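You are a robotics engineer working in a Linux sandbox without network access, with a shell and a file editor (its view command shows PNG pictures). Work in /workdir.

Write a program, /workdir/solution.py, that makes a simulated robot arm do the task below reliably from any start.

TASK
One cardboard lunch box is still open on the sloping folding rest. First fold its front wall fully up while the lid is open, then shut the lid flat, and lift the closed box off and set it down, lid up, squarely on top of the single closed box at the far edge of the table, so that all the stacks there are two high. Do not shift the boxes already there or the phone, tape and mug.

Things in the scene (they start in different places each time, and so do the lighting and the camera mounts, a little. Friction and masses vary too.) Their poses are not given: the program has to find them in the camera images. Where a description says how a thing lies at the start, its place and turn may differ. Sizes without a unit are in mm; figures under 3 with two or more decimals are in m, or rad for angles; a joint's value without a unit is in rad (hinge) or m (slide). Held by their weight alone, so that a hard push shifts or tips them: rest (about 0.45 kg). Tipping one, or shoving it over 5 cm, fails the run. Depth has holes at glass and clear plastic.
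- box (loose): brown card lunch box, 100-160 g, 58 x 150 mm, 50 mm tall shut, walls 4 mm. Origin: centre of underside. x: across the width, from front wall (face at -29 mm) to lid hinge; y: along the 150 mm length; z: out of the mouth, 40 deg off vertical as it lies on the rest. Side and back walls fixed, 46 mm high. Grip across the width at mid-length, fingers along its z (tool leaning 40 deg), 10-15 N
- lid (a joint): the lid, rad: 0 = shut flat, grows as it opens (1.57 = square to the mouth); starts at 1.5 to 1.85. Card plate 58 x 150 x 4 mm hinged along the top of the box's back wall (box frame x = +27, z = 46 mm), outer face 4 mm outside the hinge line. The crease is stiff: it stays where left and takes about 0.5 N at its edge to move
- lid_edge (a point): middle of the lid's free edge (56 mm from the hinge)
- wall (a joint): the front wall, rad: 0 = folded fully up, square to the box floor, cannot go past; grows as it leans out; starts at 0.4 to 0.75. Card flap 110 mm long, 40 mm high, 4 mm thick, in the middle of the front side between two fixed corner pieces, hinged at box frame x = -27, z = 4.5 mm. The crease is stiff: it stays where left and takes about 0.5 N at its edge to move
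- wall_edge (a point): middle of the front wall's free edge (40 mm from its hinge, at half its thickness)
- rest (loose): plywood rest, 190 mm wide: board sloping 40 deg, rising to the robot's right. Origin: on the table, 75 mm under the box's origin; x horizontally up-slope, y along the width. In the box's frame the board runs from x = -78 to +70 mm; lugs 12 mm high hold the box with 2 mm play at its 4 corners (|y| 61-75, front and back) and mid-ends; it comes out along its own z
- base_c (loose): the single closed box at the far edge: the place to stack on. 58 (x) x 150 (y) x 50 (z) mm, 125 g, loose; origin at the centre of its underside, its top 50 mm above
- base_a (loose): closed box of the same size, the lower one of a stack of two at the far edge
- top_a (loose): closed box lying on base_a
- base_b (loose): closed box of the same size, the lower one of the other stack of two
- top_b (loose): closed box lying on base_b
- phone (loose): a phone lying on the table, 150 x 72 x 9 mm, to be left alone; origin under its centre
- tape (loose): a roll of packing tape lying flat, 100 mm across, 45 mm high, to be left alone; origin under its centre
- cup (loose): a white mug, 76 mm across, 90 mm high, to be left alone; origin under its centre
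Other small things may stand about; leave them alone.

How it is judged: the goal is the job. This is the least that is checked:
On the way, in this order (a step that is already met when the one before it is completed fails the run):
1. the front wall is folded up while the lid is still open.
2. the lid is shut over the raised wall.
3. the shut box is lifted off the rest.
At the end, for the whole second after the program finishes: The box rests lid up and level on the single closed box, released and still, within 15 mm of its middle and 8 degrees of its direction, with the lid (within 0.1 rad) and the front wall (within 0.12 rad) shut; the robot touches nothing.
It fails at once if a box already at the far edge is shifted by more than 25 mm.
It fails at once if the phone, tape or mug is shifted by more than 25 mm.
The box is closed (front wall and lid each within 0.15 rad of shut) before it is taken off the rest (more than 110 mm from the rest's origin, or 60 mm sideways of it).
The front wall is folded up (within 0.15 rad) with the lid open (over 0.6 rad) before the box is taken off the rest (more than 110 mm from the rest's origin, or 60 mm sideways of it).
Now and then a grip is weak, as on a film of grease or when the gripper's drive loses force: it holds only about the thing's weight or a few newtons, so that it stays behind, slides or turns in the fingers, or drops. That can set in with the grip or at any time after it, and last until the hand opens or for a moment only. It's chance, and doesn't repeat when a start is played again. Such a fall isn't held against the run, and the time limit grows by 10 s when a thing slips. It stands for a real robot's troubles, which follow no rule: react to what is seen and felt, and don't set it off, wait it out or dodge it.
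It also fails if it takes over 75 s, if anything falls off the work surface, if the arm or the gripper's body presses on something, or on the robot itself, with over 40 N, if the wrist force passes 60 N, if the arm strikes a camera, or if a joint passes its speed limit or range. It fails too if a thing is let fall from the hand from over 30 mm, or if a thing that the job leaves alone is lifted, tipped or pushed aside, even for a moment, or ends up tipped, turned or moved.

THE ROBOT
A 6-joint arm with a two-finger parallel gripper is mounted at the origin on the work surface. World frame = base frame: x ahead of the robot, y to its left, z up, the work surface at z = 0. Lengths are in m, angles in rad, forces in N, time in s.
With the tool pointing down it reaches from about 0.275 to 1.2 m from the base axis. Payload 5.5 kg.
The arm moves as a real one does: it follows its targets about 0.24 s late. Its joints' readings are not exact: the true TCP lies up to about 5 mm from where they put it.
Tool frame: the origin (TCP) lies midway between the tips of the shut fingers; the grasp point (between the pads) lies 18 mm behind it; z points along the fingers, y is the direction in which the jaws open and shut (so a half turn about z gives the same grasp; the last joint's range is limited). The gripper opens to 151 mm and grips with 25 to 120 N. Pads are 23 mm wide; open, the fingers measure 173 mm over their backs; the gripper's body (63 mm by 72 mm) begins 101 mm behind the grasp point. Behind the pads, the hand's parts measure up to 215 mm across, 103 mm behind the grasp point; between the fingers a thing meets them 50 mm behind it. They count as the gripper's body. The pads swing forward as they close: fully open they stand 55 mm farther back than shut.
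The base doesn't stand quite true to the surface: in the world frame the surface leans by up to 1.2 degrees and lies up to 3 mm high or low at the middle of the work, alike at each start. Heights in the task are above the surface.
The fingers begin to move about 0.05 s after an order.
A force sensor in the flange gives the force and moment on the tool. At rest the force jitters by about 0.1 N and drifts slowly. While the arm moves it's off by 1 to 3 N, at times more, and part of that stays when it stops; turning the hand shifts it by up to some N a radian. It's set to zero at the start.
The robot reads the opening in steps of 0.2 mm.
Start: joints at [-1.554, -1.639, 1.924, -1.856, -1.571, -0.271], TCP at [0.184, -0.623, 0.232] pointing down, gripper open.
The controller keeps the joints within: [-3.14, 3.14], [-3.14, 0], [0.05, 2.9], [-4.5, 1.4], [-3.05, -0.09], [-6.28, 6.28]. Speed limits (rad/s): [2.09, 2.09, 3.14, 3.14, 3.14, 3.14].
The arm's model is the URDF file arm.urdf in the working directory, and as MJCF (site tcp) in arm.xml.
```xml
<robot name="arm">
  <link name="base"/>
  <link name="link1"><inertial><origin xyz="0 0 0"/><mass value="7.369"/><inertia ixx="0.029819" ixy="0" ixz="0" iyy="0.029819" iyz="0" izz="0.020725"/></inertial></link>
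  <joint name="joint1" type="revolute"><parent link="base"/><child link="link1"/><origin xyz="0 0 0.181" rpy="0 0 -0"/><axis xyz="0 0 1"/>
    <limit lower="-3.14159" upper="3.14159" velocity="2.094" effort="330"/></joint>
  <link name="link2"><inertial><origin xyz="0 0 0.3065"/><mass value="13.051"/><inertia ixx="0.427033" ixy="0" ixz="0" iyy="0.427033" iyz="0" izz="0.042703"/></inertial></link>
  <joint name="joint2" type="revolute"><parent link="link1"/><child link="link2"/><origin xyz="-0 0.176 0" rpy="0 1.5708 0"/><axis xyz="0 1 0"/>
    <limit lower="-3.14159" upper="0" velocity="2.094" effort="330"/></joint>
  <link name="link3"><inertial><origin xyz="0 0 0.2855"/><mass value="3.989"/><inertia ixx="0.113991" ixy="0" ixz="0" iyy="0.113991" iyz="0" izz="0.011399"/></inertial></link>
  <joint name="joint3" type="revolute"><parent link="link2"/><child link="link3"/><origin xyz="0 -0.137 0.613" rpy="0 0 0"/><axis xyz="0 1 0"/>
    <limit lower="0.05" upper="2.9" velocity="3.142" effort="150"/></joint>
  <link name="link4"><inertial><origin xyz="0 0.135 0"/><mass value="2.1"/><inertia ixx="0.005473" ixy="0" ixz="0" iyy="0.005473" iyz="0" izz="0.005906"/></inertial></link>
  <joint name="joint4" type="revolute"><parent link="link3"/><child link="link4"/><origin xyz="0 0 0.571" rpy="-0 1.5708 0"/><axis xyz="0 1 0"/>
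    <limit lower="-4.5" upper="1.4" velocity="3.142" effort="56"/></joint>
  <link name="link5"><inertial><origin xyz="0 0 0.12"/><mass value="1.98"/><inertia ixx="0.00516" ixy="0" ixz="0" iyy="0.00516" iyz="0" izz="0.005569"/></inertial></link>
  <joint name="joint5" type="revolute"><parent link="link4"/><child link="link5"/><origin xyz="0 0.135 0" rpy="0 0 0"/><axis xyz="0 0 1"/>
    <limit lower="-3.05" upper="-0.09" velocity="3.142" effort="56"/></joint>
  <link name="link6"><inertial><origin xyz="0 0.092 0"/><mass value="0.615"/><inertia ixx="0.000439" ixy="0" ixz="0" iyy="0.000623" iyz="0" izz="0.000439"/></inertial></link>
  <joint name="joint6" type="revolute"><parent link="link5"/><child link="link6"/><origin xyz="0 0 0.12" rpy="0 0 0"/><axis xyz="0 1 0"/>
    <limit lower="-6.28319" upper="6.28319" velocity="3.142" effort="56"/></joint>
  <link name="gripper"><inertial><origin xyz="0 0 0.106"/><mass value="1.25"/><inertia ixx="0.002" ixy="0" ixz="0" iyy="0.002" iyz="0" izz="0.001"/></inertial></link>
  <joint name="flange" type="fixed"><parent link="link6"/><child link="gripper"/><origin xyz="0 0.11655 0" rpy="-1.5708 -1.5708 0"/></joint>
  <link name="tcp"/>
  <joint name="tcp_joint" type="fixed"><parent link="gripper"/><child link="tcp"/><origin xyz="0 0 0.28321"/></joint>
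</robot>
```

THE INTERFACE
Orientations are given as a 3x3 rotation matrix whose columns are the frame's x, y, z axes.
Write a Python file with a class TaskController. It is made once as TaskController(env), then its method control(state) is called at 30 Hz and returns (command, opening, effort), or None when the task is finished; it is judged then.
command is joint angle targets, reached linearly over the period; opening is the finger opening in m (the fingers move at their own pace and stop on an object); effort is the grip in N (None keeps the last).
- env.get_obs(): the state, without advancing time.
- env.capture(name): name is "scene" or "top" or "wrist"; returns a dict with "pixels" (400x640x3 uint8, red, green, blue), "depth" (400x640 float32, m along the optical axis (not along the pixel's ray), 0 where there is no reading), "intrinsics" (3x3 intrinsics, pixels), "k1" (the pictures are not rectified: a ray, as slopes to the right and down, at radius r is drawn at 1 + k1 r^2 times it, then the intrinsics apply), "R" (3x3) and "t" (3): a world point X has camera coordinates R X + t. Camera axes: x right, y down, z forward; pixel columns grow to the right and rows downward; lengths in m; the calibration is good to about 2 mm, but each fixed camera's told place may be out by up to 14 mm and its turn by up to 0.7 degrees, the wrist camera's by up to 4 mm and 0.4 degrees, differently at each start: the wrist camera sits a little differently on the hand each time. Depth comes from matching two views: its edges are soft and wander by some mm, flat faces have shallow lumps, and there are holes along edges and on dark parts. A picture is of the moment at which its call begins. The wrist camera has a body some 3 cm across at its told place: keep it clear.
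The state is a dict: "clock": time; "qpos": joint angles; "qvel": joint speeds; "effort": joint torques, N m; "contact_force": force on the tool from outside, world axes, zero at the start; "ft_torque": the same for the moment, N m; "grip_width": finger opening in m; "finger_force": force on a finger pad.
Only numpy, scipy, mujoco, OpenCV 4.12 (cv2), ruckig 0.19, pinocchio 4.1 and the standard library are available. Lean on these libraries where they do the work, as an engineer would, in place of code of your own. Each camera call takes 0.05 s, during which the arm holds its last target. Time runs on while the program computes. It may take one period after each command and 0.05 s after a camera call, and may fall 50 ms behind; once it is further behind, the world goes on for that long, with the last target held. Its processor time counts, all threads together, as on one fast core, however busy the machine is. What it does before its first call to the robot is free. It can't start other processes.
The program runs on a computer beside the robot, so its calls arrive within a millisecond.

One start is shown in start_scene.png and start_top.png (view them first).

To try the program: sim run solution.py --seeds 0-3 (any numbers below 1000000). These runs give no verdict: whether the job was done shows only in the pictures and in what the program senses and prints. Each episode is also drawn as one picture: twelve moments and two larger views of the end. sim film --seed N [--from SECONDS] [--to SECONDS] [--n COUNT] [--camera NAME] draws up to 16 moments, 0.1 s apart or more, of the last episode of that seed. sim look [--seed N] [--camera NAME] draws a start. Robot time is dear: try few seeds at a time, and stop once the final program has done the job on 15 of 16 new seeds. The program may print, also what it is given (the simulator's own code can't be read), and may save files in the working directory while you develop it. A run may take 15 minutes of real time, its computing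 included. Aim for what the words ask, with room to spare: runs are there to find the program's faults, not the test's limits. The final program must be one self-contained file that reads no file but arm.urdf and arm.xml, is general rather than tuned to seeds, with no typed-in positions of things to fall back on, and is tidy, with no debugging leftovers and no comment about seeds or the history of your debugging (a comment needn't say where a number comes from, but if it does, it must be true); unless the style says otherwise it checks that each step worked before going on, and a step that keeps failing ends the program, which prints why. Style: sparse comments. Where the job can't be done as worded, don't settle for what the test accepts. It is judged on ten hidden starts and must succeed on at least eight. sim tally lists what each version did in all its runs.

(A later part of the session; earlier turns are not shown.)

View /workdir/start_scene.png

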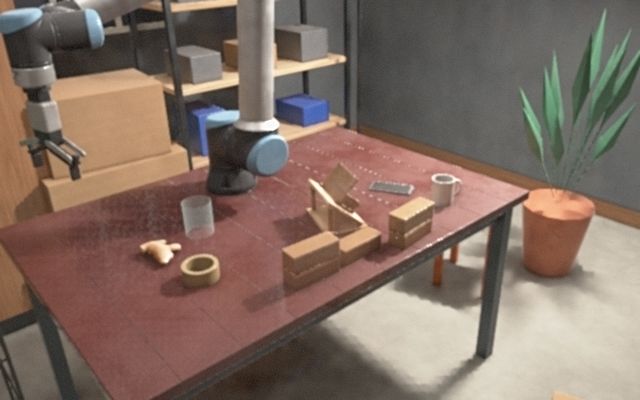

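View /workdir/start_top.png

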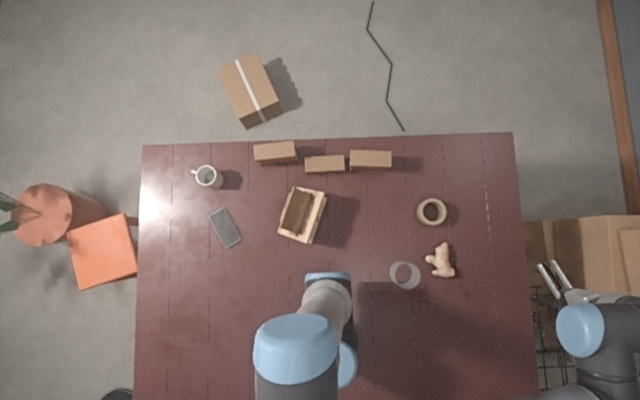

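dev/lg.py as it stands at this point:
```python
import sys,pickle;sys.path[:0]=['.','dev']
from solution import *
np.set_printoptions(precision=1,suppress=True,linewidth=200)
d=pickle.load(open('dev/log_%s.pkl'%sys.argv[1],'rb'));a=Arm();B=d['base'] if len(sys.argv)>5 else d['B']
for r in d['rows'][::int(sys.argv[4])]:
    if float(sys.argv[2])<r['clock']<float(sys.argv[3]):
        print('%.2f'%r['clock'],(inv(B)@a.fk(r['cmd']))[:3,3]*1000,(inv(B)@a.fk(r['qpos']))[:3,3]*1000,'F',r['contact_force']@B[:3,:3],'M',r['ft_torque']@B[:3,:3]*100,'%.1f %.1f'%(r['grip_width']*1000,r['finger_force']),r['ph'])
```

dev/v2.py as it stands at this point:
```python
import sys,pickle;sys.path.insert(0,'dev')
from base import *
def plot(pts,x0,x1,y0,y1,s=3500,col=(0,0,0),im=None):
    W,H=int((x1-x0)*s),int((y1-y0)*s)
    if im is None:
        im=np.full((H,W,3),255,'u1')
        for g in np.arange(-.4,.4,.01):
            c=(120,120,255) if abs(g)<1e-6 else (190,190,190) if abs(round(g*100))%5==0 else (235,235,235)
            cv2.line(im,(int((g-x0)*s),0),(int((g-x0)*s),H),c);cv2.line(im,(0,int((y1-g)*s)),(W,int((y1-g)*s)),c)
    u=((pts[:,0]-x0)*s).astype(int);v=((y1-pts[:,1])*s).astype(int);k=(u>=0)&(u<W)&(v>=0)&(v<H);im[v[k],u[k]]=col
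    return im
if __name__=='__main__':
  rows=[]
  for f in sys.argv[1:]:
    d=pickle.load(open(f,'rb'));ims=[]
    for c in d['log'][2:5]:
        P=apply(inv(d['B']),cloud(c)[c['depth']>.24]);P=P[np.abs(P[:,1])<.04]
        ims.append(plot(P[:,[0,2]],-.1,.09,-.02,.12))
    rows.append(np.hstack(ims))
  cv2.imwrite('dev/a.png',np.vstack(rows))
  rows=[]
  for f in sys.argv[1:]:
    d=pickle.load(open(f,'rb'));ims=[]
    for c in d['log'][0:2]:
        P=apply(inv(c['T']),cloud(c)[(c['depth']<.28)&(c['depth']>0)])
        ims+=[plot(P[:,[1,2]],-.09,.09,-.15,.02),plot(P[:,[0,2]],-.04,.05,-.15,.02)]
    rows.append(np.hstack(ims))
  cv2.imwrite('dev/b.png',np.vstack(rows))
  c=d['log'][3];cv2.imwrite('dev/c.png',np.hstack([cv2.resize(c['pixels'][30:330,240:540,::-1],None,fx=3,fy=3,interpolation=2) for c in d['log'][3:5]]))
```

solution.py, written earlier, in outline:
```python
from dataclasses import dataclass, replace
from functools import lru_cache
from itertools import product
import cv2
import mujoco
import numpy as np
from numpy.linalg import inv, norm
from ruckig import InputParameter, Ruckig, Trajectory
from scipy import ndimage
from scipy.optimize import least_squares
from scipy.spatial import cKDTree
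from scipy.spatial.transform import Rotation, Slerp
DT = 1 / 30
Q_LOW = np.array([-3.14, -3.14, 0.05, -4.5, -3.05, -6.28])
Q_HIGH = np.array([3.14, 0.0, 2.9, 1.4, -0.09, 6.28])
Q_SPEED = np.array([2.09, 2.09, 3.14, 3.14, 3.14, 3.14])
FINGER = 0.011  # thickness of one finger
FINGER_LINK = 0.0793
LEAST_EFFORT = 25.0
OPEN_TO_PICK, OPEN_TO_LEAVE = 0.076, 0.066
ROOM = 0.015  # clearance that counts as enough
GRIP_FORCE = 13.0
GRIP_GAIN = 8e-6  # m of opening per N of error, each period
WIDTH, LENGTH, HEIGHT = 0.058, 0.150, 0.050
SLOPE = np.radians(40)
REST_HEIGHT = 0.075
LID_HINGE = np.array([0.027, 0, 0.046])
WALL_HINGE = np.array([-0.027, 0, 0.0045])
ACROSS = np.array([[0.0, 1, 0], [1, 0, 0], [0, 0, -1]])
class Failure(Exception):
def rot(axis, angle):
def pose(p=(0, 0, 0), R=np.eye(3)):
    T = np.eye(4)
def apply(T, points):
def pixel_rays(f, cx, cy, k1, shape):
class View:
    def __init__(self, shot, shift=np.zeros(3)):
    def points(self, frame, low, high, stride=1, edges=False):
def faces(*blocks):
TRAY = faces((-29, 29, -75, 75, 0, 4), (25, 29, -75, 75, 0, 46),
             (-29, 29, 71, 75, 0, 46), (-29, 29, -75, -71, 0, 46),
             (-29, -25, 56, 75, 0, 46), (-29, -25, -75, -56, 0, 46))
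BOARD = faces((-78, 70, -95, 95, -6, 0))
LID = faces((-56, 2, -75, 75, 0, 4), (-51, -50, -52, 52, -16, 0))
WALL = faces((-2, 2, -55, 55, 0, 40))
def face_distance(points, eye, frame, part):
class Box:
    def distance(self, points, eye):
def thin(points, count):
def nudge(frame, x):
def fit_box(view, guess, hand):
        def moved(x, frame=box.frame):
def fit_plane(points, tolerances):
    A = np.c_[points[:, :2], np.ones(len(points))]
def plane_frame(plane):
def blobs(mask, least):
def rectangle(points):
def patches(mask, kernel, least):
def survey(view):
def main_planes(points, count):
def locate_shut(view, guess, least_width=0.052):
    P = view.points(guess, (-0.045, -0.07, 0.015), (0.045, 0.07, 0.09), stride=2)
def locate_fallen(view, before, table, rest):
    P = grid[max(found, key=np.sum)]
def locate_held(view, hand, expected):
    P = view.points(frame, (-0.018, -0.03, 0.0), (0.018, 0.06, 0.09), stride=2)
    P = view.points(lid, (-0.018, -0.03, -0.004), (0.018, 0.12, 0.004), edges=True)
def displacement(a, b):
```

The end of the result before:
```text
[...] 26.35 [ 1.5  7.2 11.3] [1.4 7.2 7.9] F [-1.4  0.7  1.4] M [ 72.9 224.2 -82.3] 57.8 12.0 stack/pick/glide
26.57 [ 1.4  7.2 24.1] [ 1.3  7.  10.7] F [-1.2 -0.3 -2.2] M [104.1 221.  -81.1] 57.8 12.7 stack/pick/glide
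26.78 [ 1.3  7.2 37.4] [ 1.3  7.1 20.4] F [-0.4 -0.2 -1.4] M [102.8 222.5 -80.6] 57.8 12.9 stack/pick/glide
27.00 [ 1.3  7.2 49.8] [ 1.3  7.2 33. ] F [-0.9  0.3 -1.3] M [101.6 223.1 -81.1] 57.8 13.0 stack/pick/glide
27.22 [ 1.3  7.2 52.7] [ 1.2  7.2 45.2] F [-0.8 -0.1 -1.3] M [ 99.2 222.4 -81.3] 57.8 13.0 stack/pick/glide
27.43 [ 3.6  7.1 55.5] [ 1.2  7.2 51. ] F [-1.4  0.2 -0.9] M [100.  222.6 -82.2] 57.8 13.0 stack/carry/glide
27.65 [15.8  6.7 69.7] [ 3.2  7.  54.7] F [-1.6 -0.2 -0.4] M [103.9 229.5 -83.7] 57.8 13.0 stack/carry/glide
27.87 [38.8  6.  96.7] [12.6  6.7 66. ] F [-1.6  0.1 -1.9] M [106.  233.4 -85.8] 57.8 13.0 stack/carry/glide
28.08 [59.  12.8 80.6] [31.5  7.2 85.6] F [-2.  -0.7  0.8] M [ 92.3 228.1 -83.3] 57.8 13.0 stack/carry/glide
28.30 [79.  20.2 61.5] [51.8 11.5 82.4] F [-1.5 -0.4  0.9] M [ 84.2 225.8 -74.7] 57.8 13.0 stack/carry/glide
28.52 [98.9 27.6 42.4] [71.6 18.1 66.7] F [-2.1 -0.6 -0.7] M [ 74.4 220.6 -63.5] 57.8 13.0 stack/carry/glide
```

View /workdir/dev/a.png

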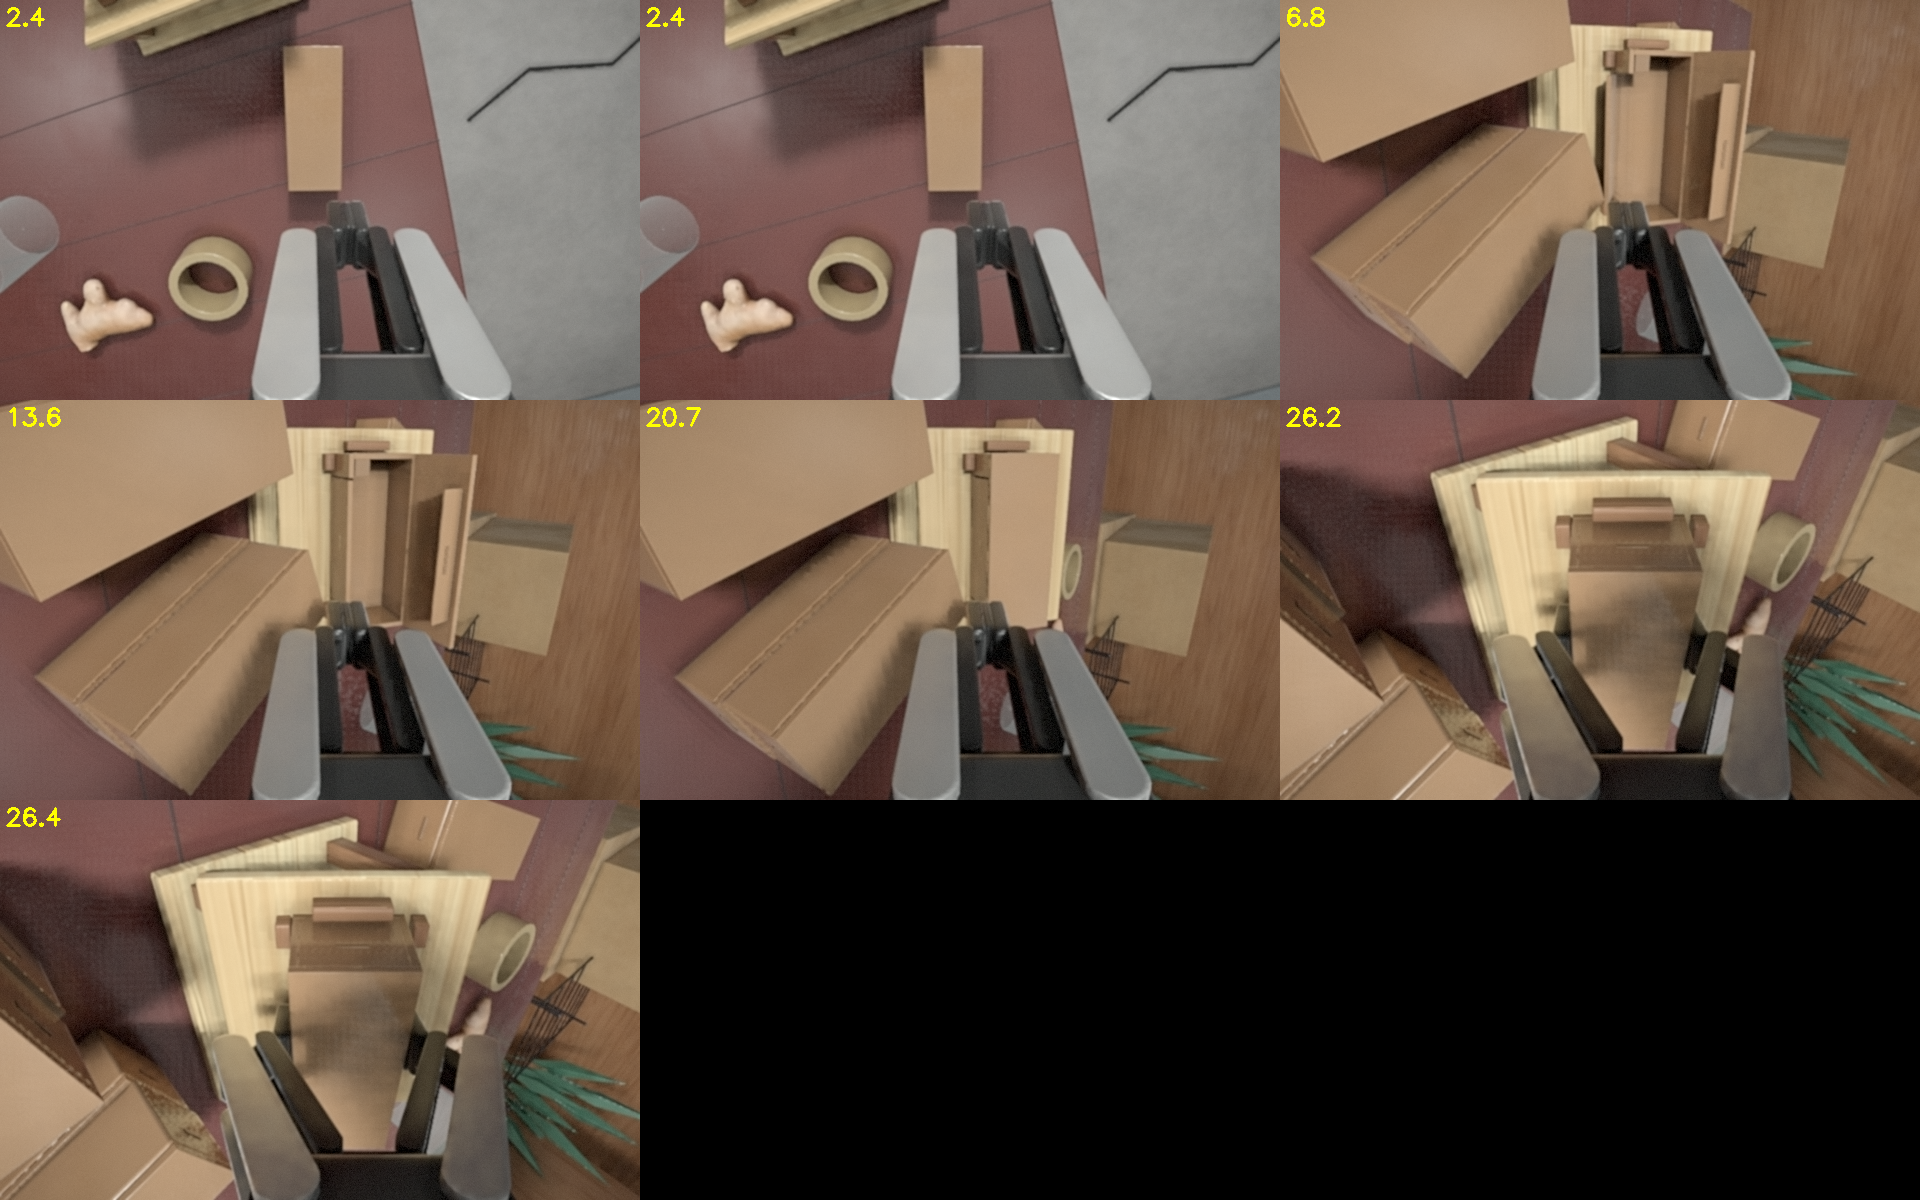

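```bash
cd /workdir; python dev/lg.py 643_-241 28.5 37 4 b | cut -c1-150;  python dev/lg.py 643_-241 2.5 6.9 5 b| cut -c1-150; cat > dev/t8.py <<'E'
import sys,pickle;sys.path[:0]=['.','dev']
from solution import *
from v2 import plot
d=pickle.load(open('dev/log_643_-241.pkl','rb'));ims=[]
S=[s for s in d['shots'] if s['name']=='wrist'];print([round(s['t_'],1) for s in S])
def top(s,lo,hi): 
    P=View(s).points(pose(),(.4,-.4,lo),(.8,.3,hi));return P[:,[1,0]]
for k in (3,4,5):
    im=plot(top(S[2],.06,.102),0,.22,.48,.73,s=2800,col=(255,0,0));ims.append(plot(top(S[k],.06,.102),0,.22,.48,.73,s=2800,col=(0,0,255),im=im))
cv2.imwrite('dev/a.png',np.hstack(ims))
E
python dev/t8.py
```

View /workdir/dev/a.png

```text
28.67 [-62.6 109.1 167.3] [-81.1 139.1 168.6] F [ 0.5 -0.2 -1.3] M [225.  -19.7   1.1] 57.8 13.0 stack/carry/glide
28.85 [-50.4  89.8 165.8] [-68.4 118.6 167.1] F [-0.4 -0.8 -0.8] M [201.1 -14.6   3.9] 57.8 13.0 stack/carry/glide
28.98 [-38.3  70.4 164.3] [-59.4 104.2 166.1] F [-0.1  0.7 -0.2] M [211.4  -1.1  -2.3] 57.8 13.0 stack/carry/glide
29.17 [-26.1  51.1 162.9] [-46.7  83.7 164.6] F [-0.   0.8 -1.3] M [195.    5.1  -1.8] 57.8 13.0 stack/carry/glide
29.35 [-14.5  32.6 161.5] [-33.7  63.2 163.1] F [-1.8  1.  -0.5] M [175.8   7.1  -1.3] 57.8 13.0 stack/carry/glide
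29.53 [ -5.8  18.8 160.4] [-21.1  43.2 161.7] F [ 0.2  1.5 -1.4] M [149.8   2.4   1.8] 57.8 13.1 stack/carry/glide
29.72 [ -0.6  10.5 159.8] [-10.7  26.7 160.6] F [ 0.6 -0.5 -1.9] M [130.9  -2.6   4.6] 57.8 13.1 stack/carry/glide
29.85 [  1.2   7.7 159.6] [ -5.4  18.  160.1] F [-0.1 -0.  -0.6] M [130.1  -1.3   1.5] 57.8 13.1 stack/carry/glide
30.03 [  1.2   7.6 159.3] [ -1.   11.  159.7] F [-0.4 -0.1 -0.6] M [125.2  -1.4   2.1] 57.8 13.1 stack/set_down/glide
30.22 [  1.2   7.6 153.5] [  0.6   8.5 159.3] F [-0.5  0.5 -0.7] M [125.5  -0.1   0.7] 57.8 13.1 stack/set_down/glide
30.40 [  1.2   7.6 140.8] [  1.    7.8 155.4] F [ 0.1  0.  -0.4] M [127.    3.5   1.1] 57.8 13.1 stack/set_down/glide
30.58 [  1.1   7.7 128.8] [  1.2   7.7 145.5] F [ 0.6  0.2 -1.2] M [129.7   3.1   1.4] 57.8 13.1 stack/set_down/glide
30.72 [  1.1   7.7 124.7] [  1.1   7.7 137.1] F [-0.  -0.  -1.6] M [129.9   1.4   0.3] 57.8 13.1 stack/set_down/glide
30.90 [  1.1   7.7 124.7] [  1.    7.7 128.5] F [ 0.   0.  -1.4] M [131.4   1.3  -0. ] 57.8 13.1 stack/set_down/settle
31.03 [  1.1   7.7 124.7] [  1.    7.7 126. ] F [-0.4  0.2 -1.2] M [129.3   1.3   1.1] 57.8 13.1 stack/set_down/settle
31.17 [  1.1   7.7 124.7] [  1.    7.7 125.1] F [-0.2  0.3 -1.8] M [129.6   0.8   0.9] 57.8 13.1 stack/set_down/settle
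31.35 [  1.1   7.7 122.8] [  1.    7.7 124.6] F [ 0.  -0.3 -1.4] M [129.5   0.8   0.8] 57.8 13.1 stack/set_down/glide
31.53 [  1.1   7.7 112.6] [  1.1   7.7 123.1] F [-0.2  0.  -0.8] M [128.    2.2  -0.1] 57.8 13.1 stack/set_down/glide
31.72 [ 1.2  7.7 99.2] [  1.2   7.7 115.9] F [-0.3  0.5 -1. ] M [129.3   1.8  -0.1] 57.8 13.1 stack/set_down/glide
31.85 [ 1.2  7.7 85.9] [  1.2   7.7 107.7] F [ 0.5  0.  -0.4] M [125.8   0.9   1. ] 57.8 13.1 stack/set_down/glide
32.03 [ 1.2  7.8 72.9] [ 1.2  7.8 94.4] F [-0.2  0.5 -0.4] M [124.9   1.9   1. ] 57.8 13.1 stack/set_down/glide
32.22 [ 1.2  7.8 66. ] [ 1.1  7.8 80.7] F [-1.1  0.  -0.6] M [129.    1.   -0.9] 57.8 13.1 stack/set_down/glide
32.40 [ 1.2  7.8 65.6] [ 1.   7.8 70.7] F [-0.3  0.1 -1.7] M [129.7   1.2   0.8] 57.8 13.1 stack/set_down/settle
32.53 [ 1.2  7.8 65.6] [ 1.1  7.8 67.5] F [-0.5 -0.4 -1.2] M [129.1   1.8   0.4] 57.8 13.1 stack/set_down/settle
32.67 [ 1.2  7.8 65.6] [ 1.1  7.8 66.2] F [-1.1  0.1 -1.4] M [128.2   1.4  -0.3] 57.8 13.1 stack/set_down/settle
32.85 [ 1.2  7.8 65.6] [ 1.1  7.8 65.6] F [-0.1  0.5 -0.8] M [126.9   2.6   0.2] 57.8 13.1 stack/set_down/touch/glide
32.98 [ 1.2  7.8 64.6] [ 1.1  7.8 65.5] F [ 0.3  0.  -0.9] M [126.4   1.1  -0. ] 57.8 13.1 stack/set_down/touch/glide
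33.12 [ 1.2  7.8 63.5] [ 1.1  7.8 65.1] F [ 0.3  0.6 -0.7] M [126.9   1.7   0.3] 57.8 13.1 stack/set_down/touch/glide
33.25 [ 1.2  7.7 62.5] [ 1.1  7.8 64.3] F [-0.3  0.2 -0.7] M [126.9   2.4   0.7] 57.8 13.1 stack/set_down/touch/glide
33.38 [ 1.2  7.7 61.4] [ 1.1  7.8 63.3] F [ 0.1  0.6 -0.9] M [127.4   1.6   0.9] 57.8 13.1 stack/set_down/touch/glide
33.52 [ 1.2  7.7 60.3] [ 1.1  7.8 62.3] F [-0.2 -0.2 -1.3] M [128.7   1.4   0.1] 57.8 13.1 stack/set_down/touch/glide
33.65 [ 1.2  7.7 59.3] [ 1.1  7.8 61.2] F [-0.4  0.2 -1.4] M [129.2   0.6  -0. ] 57.8 13.1 stack/set_down/touch/glide
33.78 [ 1.2  7.7 58.2] [ 1.1  7.8 60.2] F [ 0.1 -0.1 -1.5] M [128.5   2.    1. ] 57.8 13.1 stack/set_down/touch/glide
33.92 [ 1.1  7.7 57.1] [ 1.1  7.8 59.1] F [ 0.3  0.5 -0.8] M [128.3   2.3   0.9] 57.8 13.1 stack/set_down/touch/glide
34.05 [ 1.1  7.7 56.1] [ 1.1  7.7 58. ] F [ 0.1  0.7 -0.3] M [127.8   1.4   0.5] 57.8 13.1 stack/set_down/touch/glide
34.18 [ 1.1  7.7 57.5] [ 1.3  7.6 57.4] F [-0.7  0.2  1.3] M [100.6   3.1  -1.7] 59.1 0.0 stack/set_down/open_fingers
34.32 [ 1.   7.7 58.3] [ 1.1  7.7 57.2] F [0.  0.4 0.8] M [109.8   0.6   1.1] 66.1 0.0 stack/find_box/rise/glide
34.45 [ 1.   7.6 66.7] [ 1.   7.7 57.7] F [-0.2 -0.2  0.2] M [110.9   1.6   0.5] 66.1 0.0 stack/find_box/rise/glide
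34.58 [ 0.8  7.4 85.6] [ 0.8  7.7 61.4] F [ 0.3  0.4 -0.1] M [115.1   0.8   1.1] 66.1 0.0 stack/find_box/rise/glide
34.72 [  0.5   7.2 111.7] [ 0.7  7.6 72.1] F [ 0.2  0.8 -1.3] M [117.2   1.   -0.1] 66.1 0.0 stack/find_box/rise/glide
34.85 [  0.2   6.9 138.3] [ 0.9  7.4 90.7] F [-0.2 -0.  -1.2] M [114.2  -0.3   0.4] 66.1 0.0 stack/find_box/rise/glide
34.98 [ -0.    6.7 164.9] [  1.    7.1 114.1] F [ 0.4  0.2 -0.4] M [113.    0.6   0.4] 66.1 0.0 stack/find_box/rise/glide
35.12 [ -0.3   6.5 186.3] [  0.9   6.8 139.5] F [ 1.  -1.3  0.1] M [112.3   0.5   0.6] 66.1 0.0 stack/find_box/rise/glide
35.25 [ -0.4   6.3 197.3] [  0.8   6.6 163.7] F [-0.5 -0.4  0.8] M [108.4   0.3   0.9] 66.1 0.0 stack/find_box/rise/glide
35.38 [ -0.4   6.3 199.2] [  0.5   6.4 182.1] F [ 1.1 -0.3  0.7] M [106.8   0.3   0.5] 66.1 0.0 stack/find_box/rise/glide
35.52 [ -0.2   6.  199.6] [  0.2   6.3 192.4] F [-0.5  0.2  0.5] M [107.4   2.2  -0.5] 67.4 0.0 stack/find_box/spot/glide
35.65 [  1.1   2.2 203.3] [ -0.1   6.2 196.8] F [-0.4  0.2 -0.4] M [116.6   2.1   0.4] 88.3 0.0 stack/find_box/spot/glide
35.78 [  4.3  -6.2 211.6] [  0.2   4.7 199.8] F [-1.   1.6 -2. ] M [123.2   3.6  -0.9] 90.0 0.0 stack/find_box/spot/glide
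35.92 [  8.6 -17.8 223. ] [  1.9  -0.1 204.8] F [ 0.3  0.9 -0.7] M [113.2   2.1   0. ] 90.0 0.0 stack/find_box/spot/glide
36.05 [ 12.4 -28.  233.1] [  4.8  -8.4 212.6] F [ 0.2  1.3 -0.6] M [82.4 -0.3  0.4] 90.0 0.0 stack/find_box/spot/glide
36.18 [ 14.5 -33.7 238.7] [  8.5 -18.2 222. ] F [ 1.3  0.7 -0.2] M [38.5 -3.1  2.3] 90.0 0.0 stack/find_box/spot/glide
36.32 [ 15. -35. 240.] [ 11.6 -26.6 230.4] F [-0.  -1.1  0.8] M [ 7.8 -4.7  0.5] 90.0 0.0 stack/find_box/spot/glide
36.45 [ 15. -35. 240.] [ 13.6 -31.7 235.8] F [ 0.5 -0.4  0.2] M [-2.4 -4.2 -1. ] 90.0 0.0 stack/find_box/spot/settle
36.58 [ 15. -35. 240.] [ 14.5 -33.8 238.4] F [ 0.2 -0.2  0.1] M [-0.3 -1.3  0.8] 90.0 0.0 stack/find_box/spot/settle
36.72 [ 15. -35. 240.] [ 14.8 -34.6 239.4] F [ 0.2  0.2 -0.1] M [ 0.8 -1.9  0.2] 90.0 0.0 stack/find_box/spot/settle
36.85 [ 15. -35. 240.] [ 15.  -34.9 239.8] F [ 0.2  0.3 -0.4] M [ 1.7 -1.1  0.7] 90.0 0.0 stack/find_box/spot/settle
2.65 [  7.9 -10.7 237.8] [ 19.5 -22.3 241. ] F [ 0.1 -0.9  0.5] M [-5.5 -6.  -0.3] 0.0 0.0 swing_to/swing
2.82 [-13.9  22.1 234.9] [ 12.5 -14.8 239. ] F [ 0.7 -1.9  0.9] M [-21.1 -12.5   1. ] 0.0 0.0 swing_to/swing
2.98 [-36.2  56.2 235.3] [ -3.6   8.1 236. ] F [ 0.3 -0.4 -0.9] M [  6.6 -25.7   0.9] 0.0 0.0 swing_to/swing
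3.15 [-58.3  86.5 238.7] [-24.   39.  234.8] F [ 1.1 -1.9 -0.3] M [ 38.7 -39.2   2.8] 0.0 0.0 swing_to/swing
3.32 [-79.3 113.7 245. ] [-45.8  69.9 236.4] F [ 1.  -1.8 -0.5] M [ 67.8 -48.6   2.3] 0.0 0.0 swing_to/swing
3.48 [-98.7 138.6 254.1] [-67.3  98.5 241. ] F [ 0.4 -0.7 -0.3] M [ 97.1 -52.8   1.2] 0.0 0.0 swing_to/swing
3.65 [-116.3  162.   265.8] [-87.7 124.5 248.5] F [-0.2 -0.7  0.5] M [126.5 -52.5   0.9] 0.0 0.0 swing_to/swing
3.82 [-131.8  184.9  279.8] [-106.4  148.6  258.7] F [-1.1  0.4  0.3] M [154.7 -45.7   1.1] -0.0 0.0 swing_to/swing
3.98 [-145.3  208.1  296. ] [-123.   171.7  271.4] F [ 1.  -0.4 -0.7] M [180.4 -33.9   1.3] -0.0 0.0 swing_to/swing
4.15 [-157.3  232.7  314.1] [-137.7  194.6  286.4] F [ 0.3 -0.3 -1.5] M [203.7 -15.2   1.1] -0.0 0.0 swing_to/swing
4.32 [-168.3  259.3  333.7] [-150.5  218.3  303.5] F [1.1 1.2 0.1] M [223.3   7.6   0.5] -0.0 0.0 swing_to/swing
4.48 [-177.5  281.2  352. ] [-162.   243.5  322.2] F [-0.1  0.5  0.1] M [241.2  37.7   1.8] -0.0 0.0 swing_to/swing
4.65 [-181.8  284.4  356.2] [-172.   266.5  340.4] F [-0.8  1.1 -0.3] M [255.3  71.9  -5.4] -0.0 0.0 swing_to/swing
4.82 [-181.8  284.4  354.3] [-178.5  278.6  350.8] F [-0.6 -0.3 -1.2] M [254.8  84.1  -5.5] -0.0 0.0 glide
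4.98 [-181.6  284.6  338.9] [-180.7  282.8  353.1] F [-0.1  0.4  0.9] M [244.5  85.9  -1.5] -0.0 0.0 glide
5.15 [-181.3  284.9  308.7] [-181.2  284.2  344.5] F [-0.3  0.7  0.9] M [239.4  84.3  -0.9] -0.0 0.0 glide
5.32 [-181.   285.2  275.4] [-181.   284.9  322.6] F [ 0.7 -0.1  1. ] M [246.   86.7  -0. ] -0.0 0.0 glide
5.48 [-180.6  285.6  242. ] [-180.6  285.4  292.9] F [ 0.4 -0.1  1.2] M [251.3  88.    1.4] -0.0 0.0 glide
5.65 [-180.3  285.9  208.7] [-180.2  285.9  260.6] F [-0.3  0.3  0.8] M [251.9  88.3   1.5] -0.0 0.0 glide
5.82 [-180.   286.2  175.4] [-179.9  286.2  227.6] F [1.2 0.6 0.2] M [252.8  88.    0.5] -0.0 0.0 glide
5.98 [-179.7  286.5  148.1] [-179.5  286.5  194.5] F [ 0.4  1.4 -0. ] M [255.8  90.9   0.5] -0.0 0.0 glide
6.15 [-179.6  286.6  136.8] [-179.5  286.6  165.1] F [ 0.1  1.  -1. ] M [263.6  93.2   1.6] -0.0 0.0 glide
6.32 [-179.6  286.6  136.2] [-179.6  286.6  146.6] F [ 0.6  0.3 -0.7] M [265.3  92.9   0.6] -0.0 0.0 inspect/settle
6.48 [-179.6  286.6  136.2] [-179.6  286.6  139.3] F [-0.2  0.7 -1. ] M [257.   89.7  -0.5] -0.0 0.0 inspect/settle
6.65 [-179.6  286.6  136.2] [-179.6  286.6  137.1] F [0.2 0.6 0.1] M [254.1  88.9  -0.7] -0.0 0.0 inspect/settle
[2.4, 2.4, 6.8, 13.6, 20.7, 26.2, 26.4, 28.1, 29.9, 31.2, 31.4, 31.9, 32.8, 36.9]
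```

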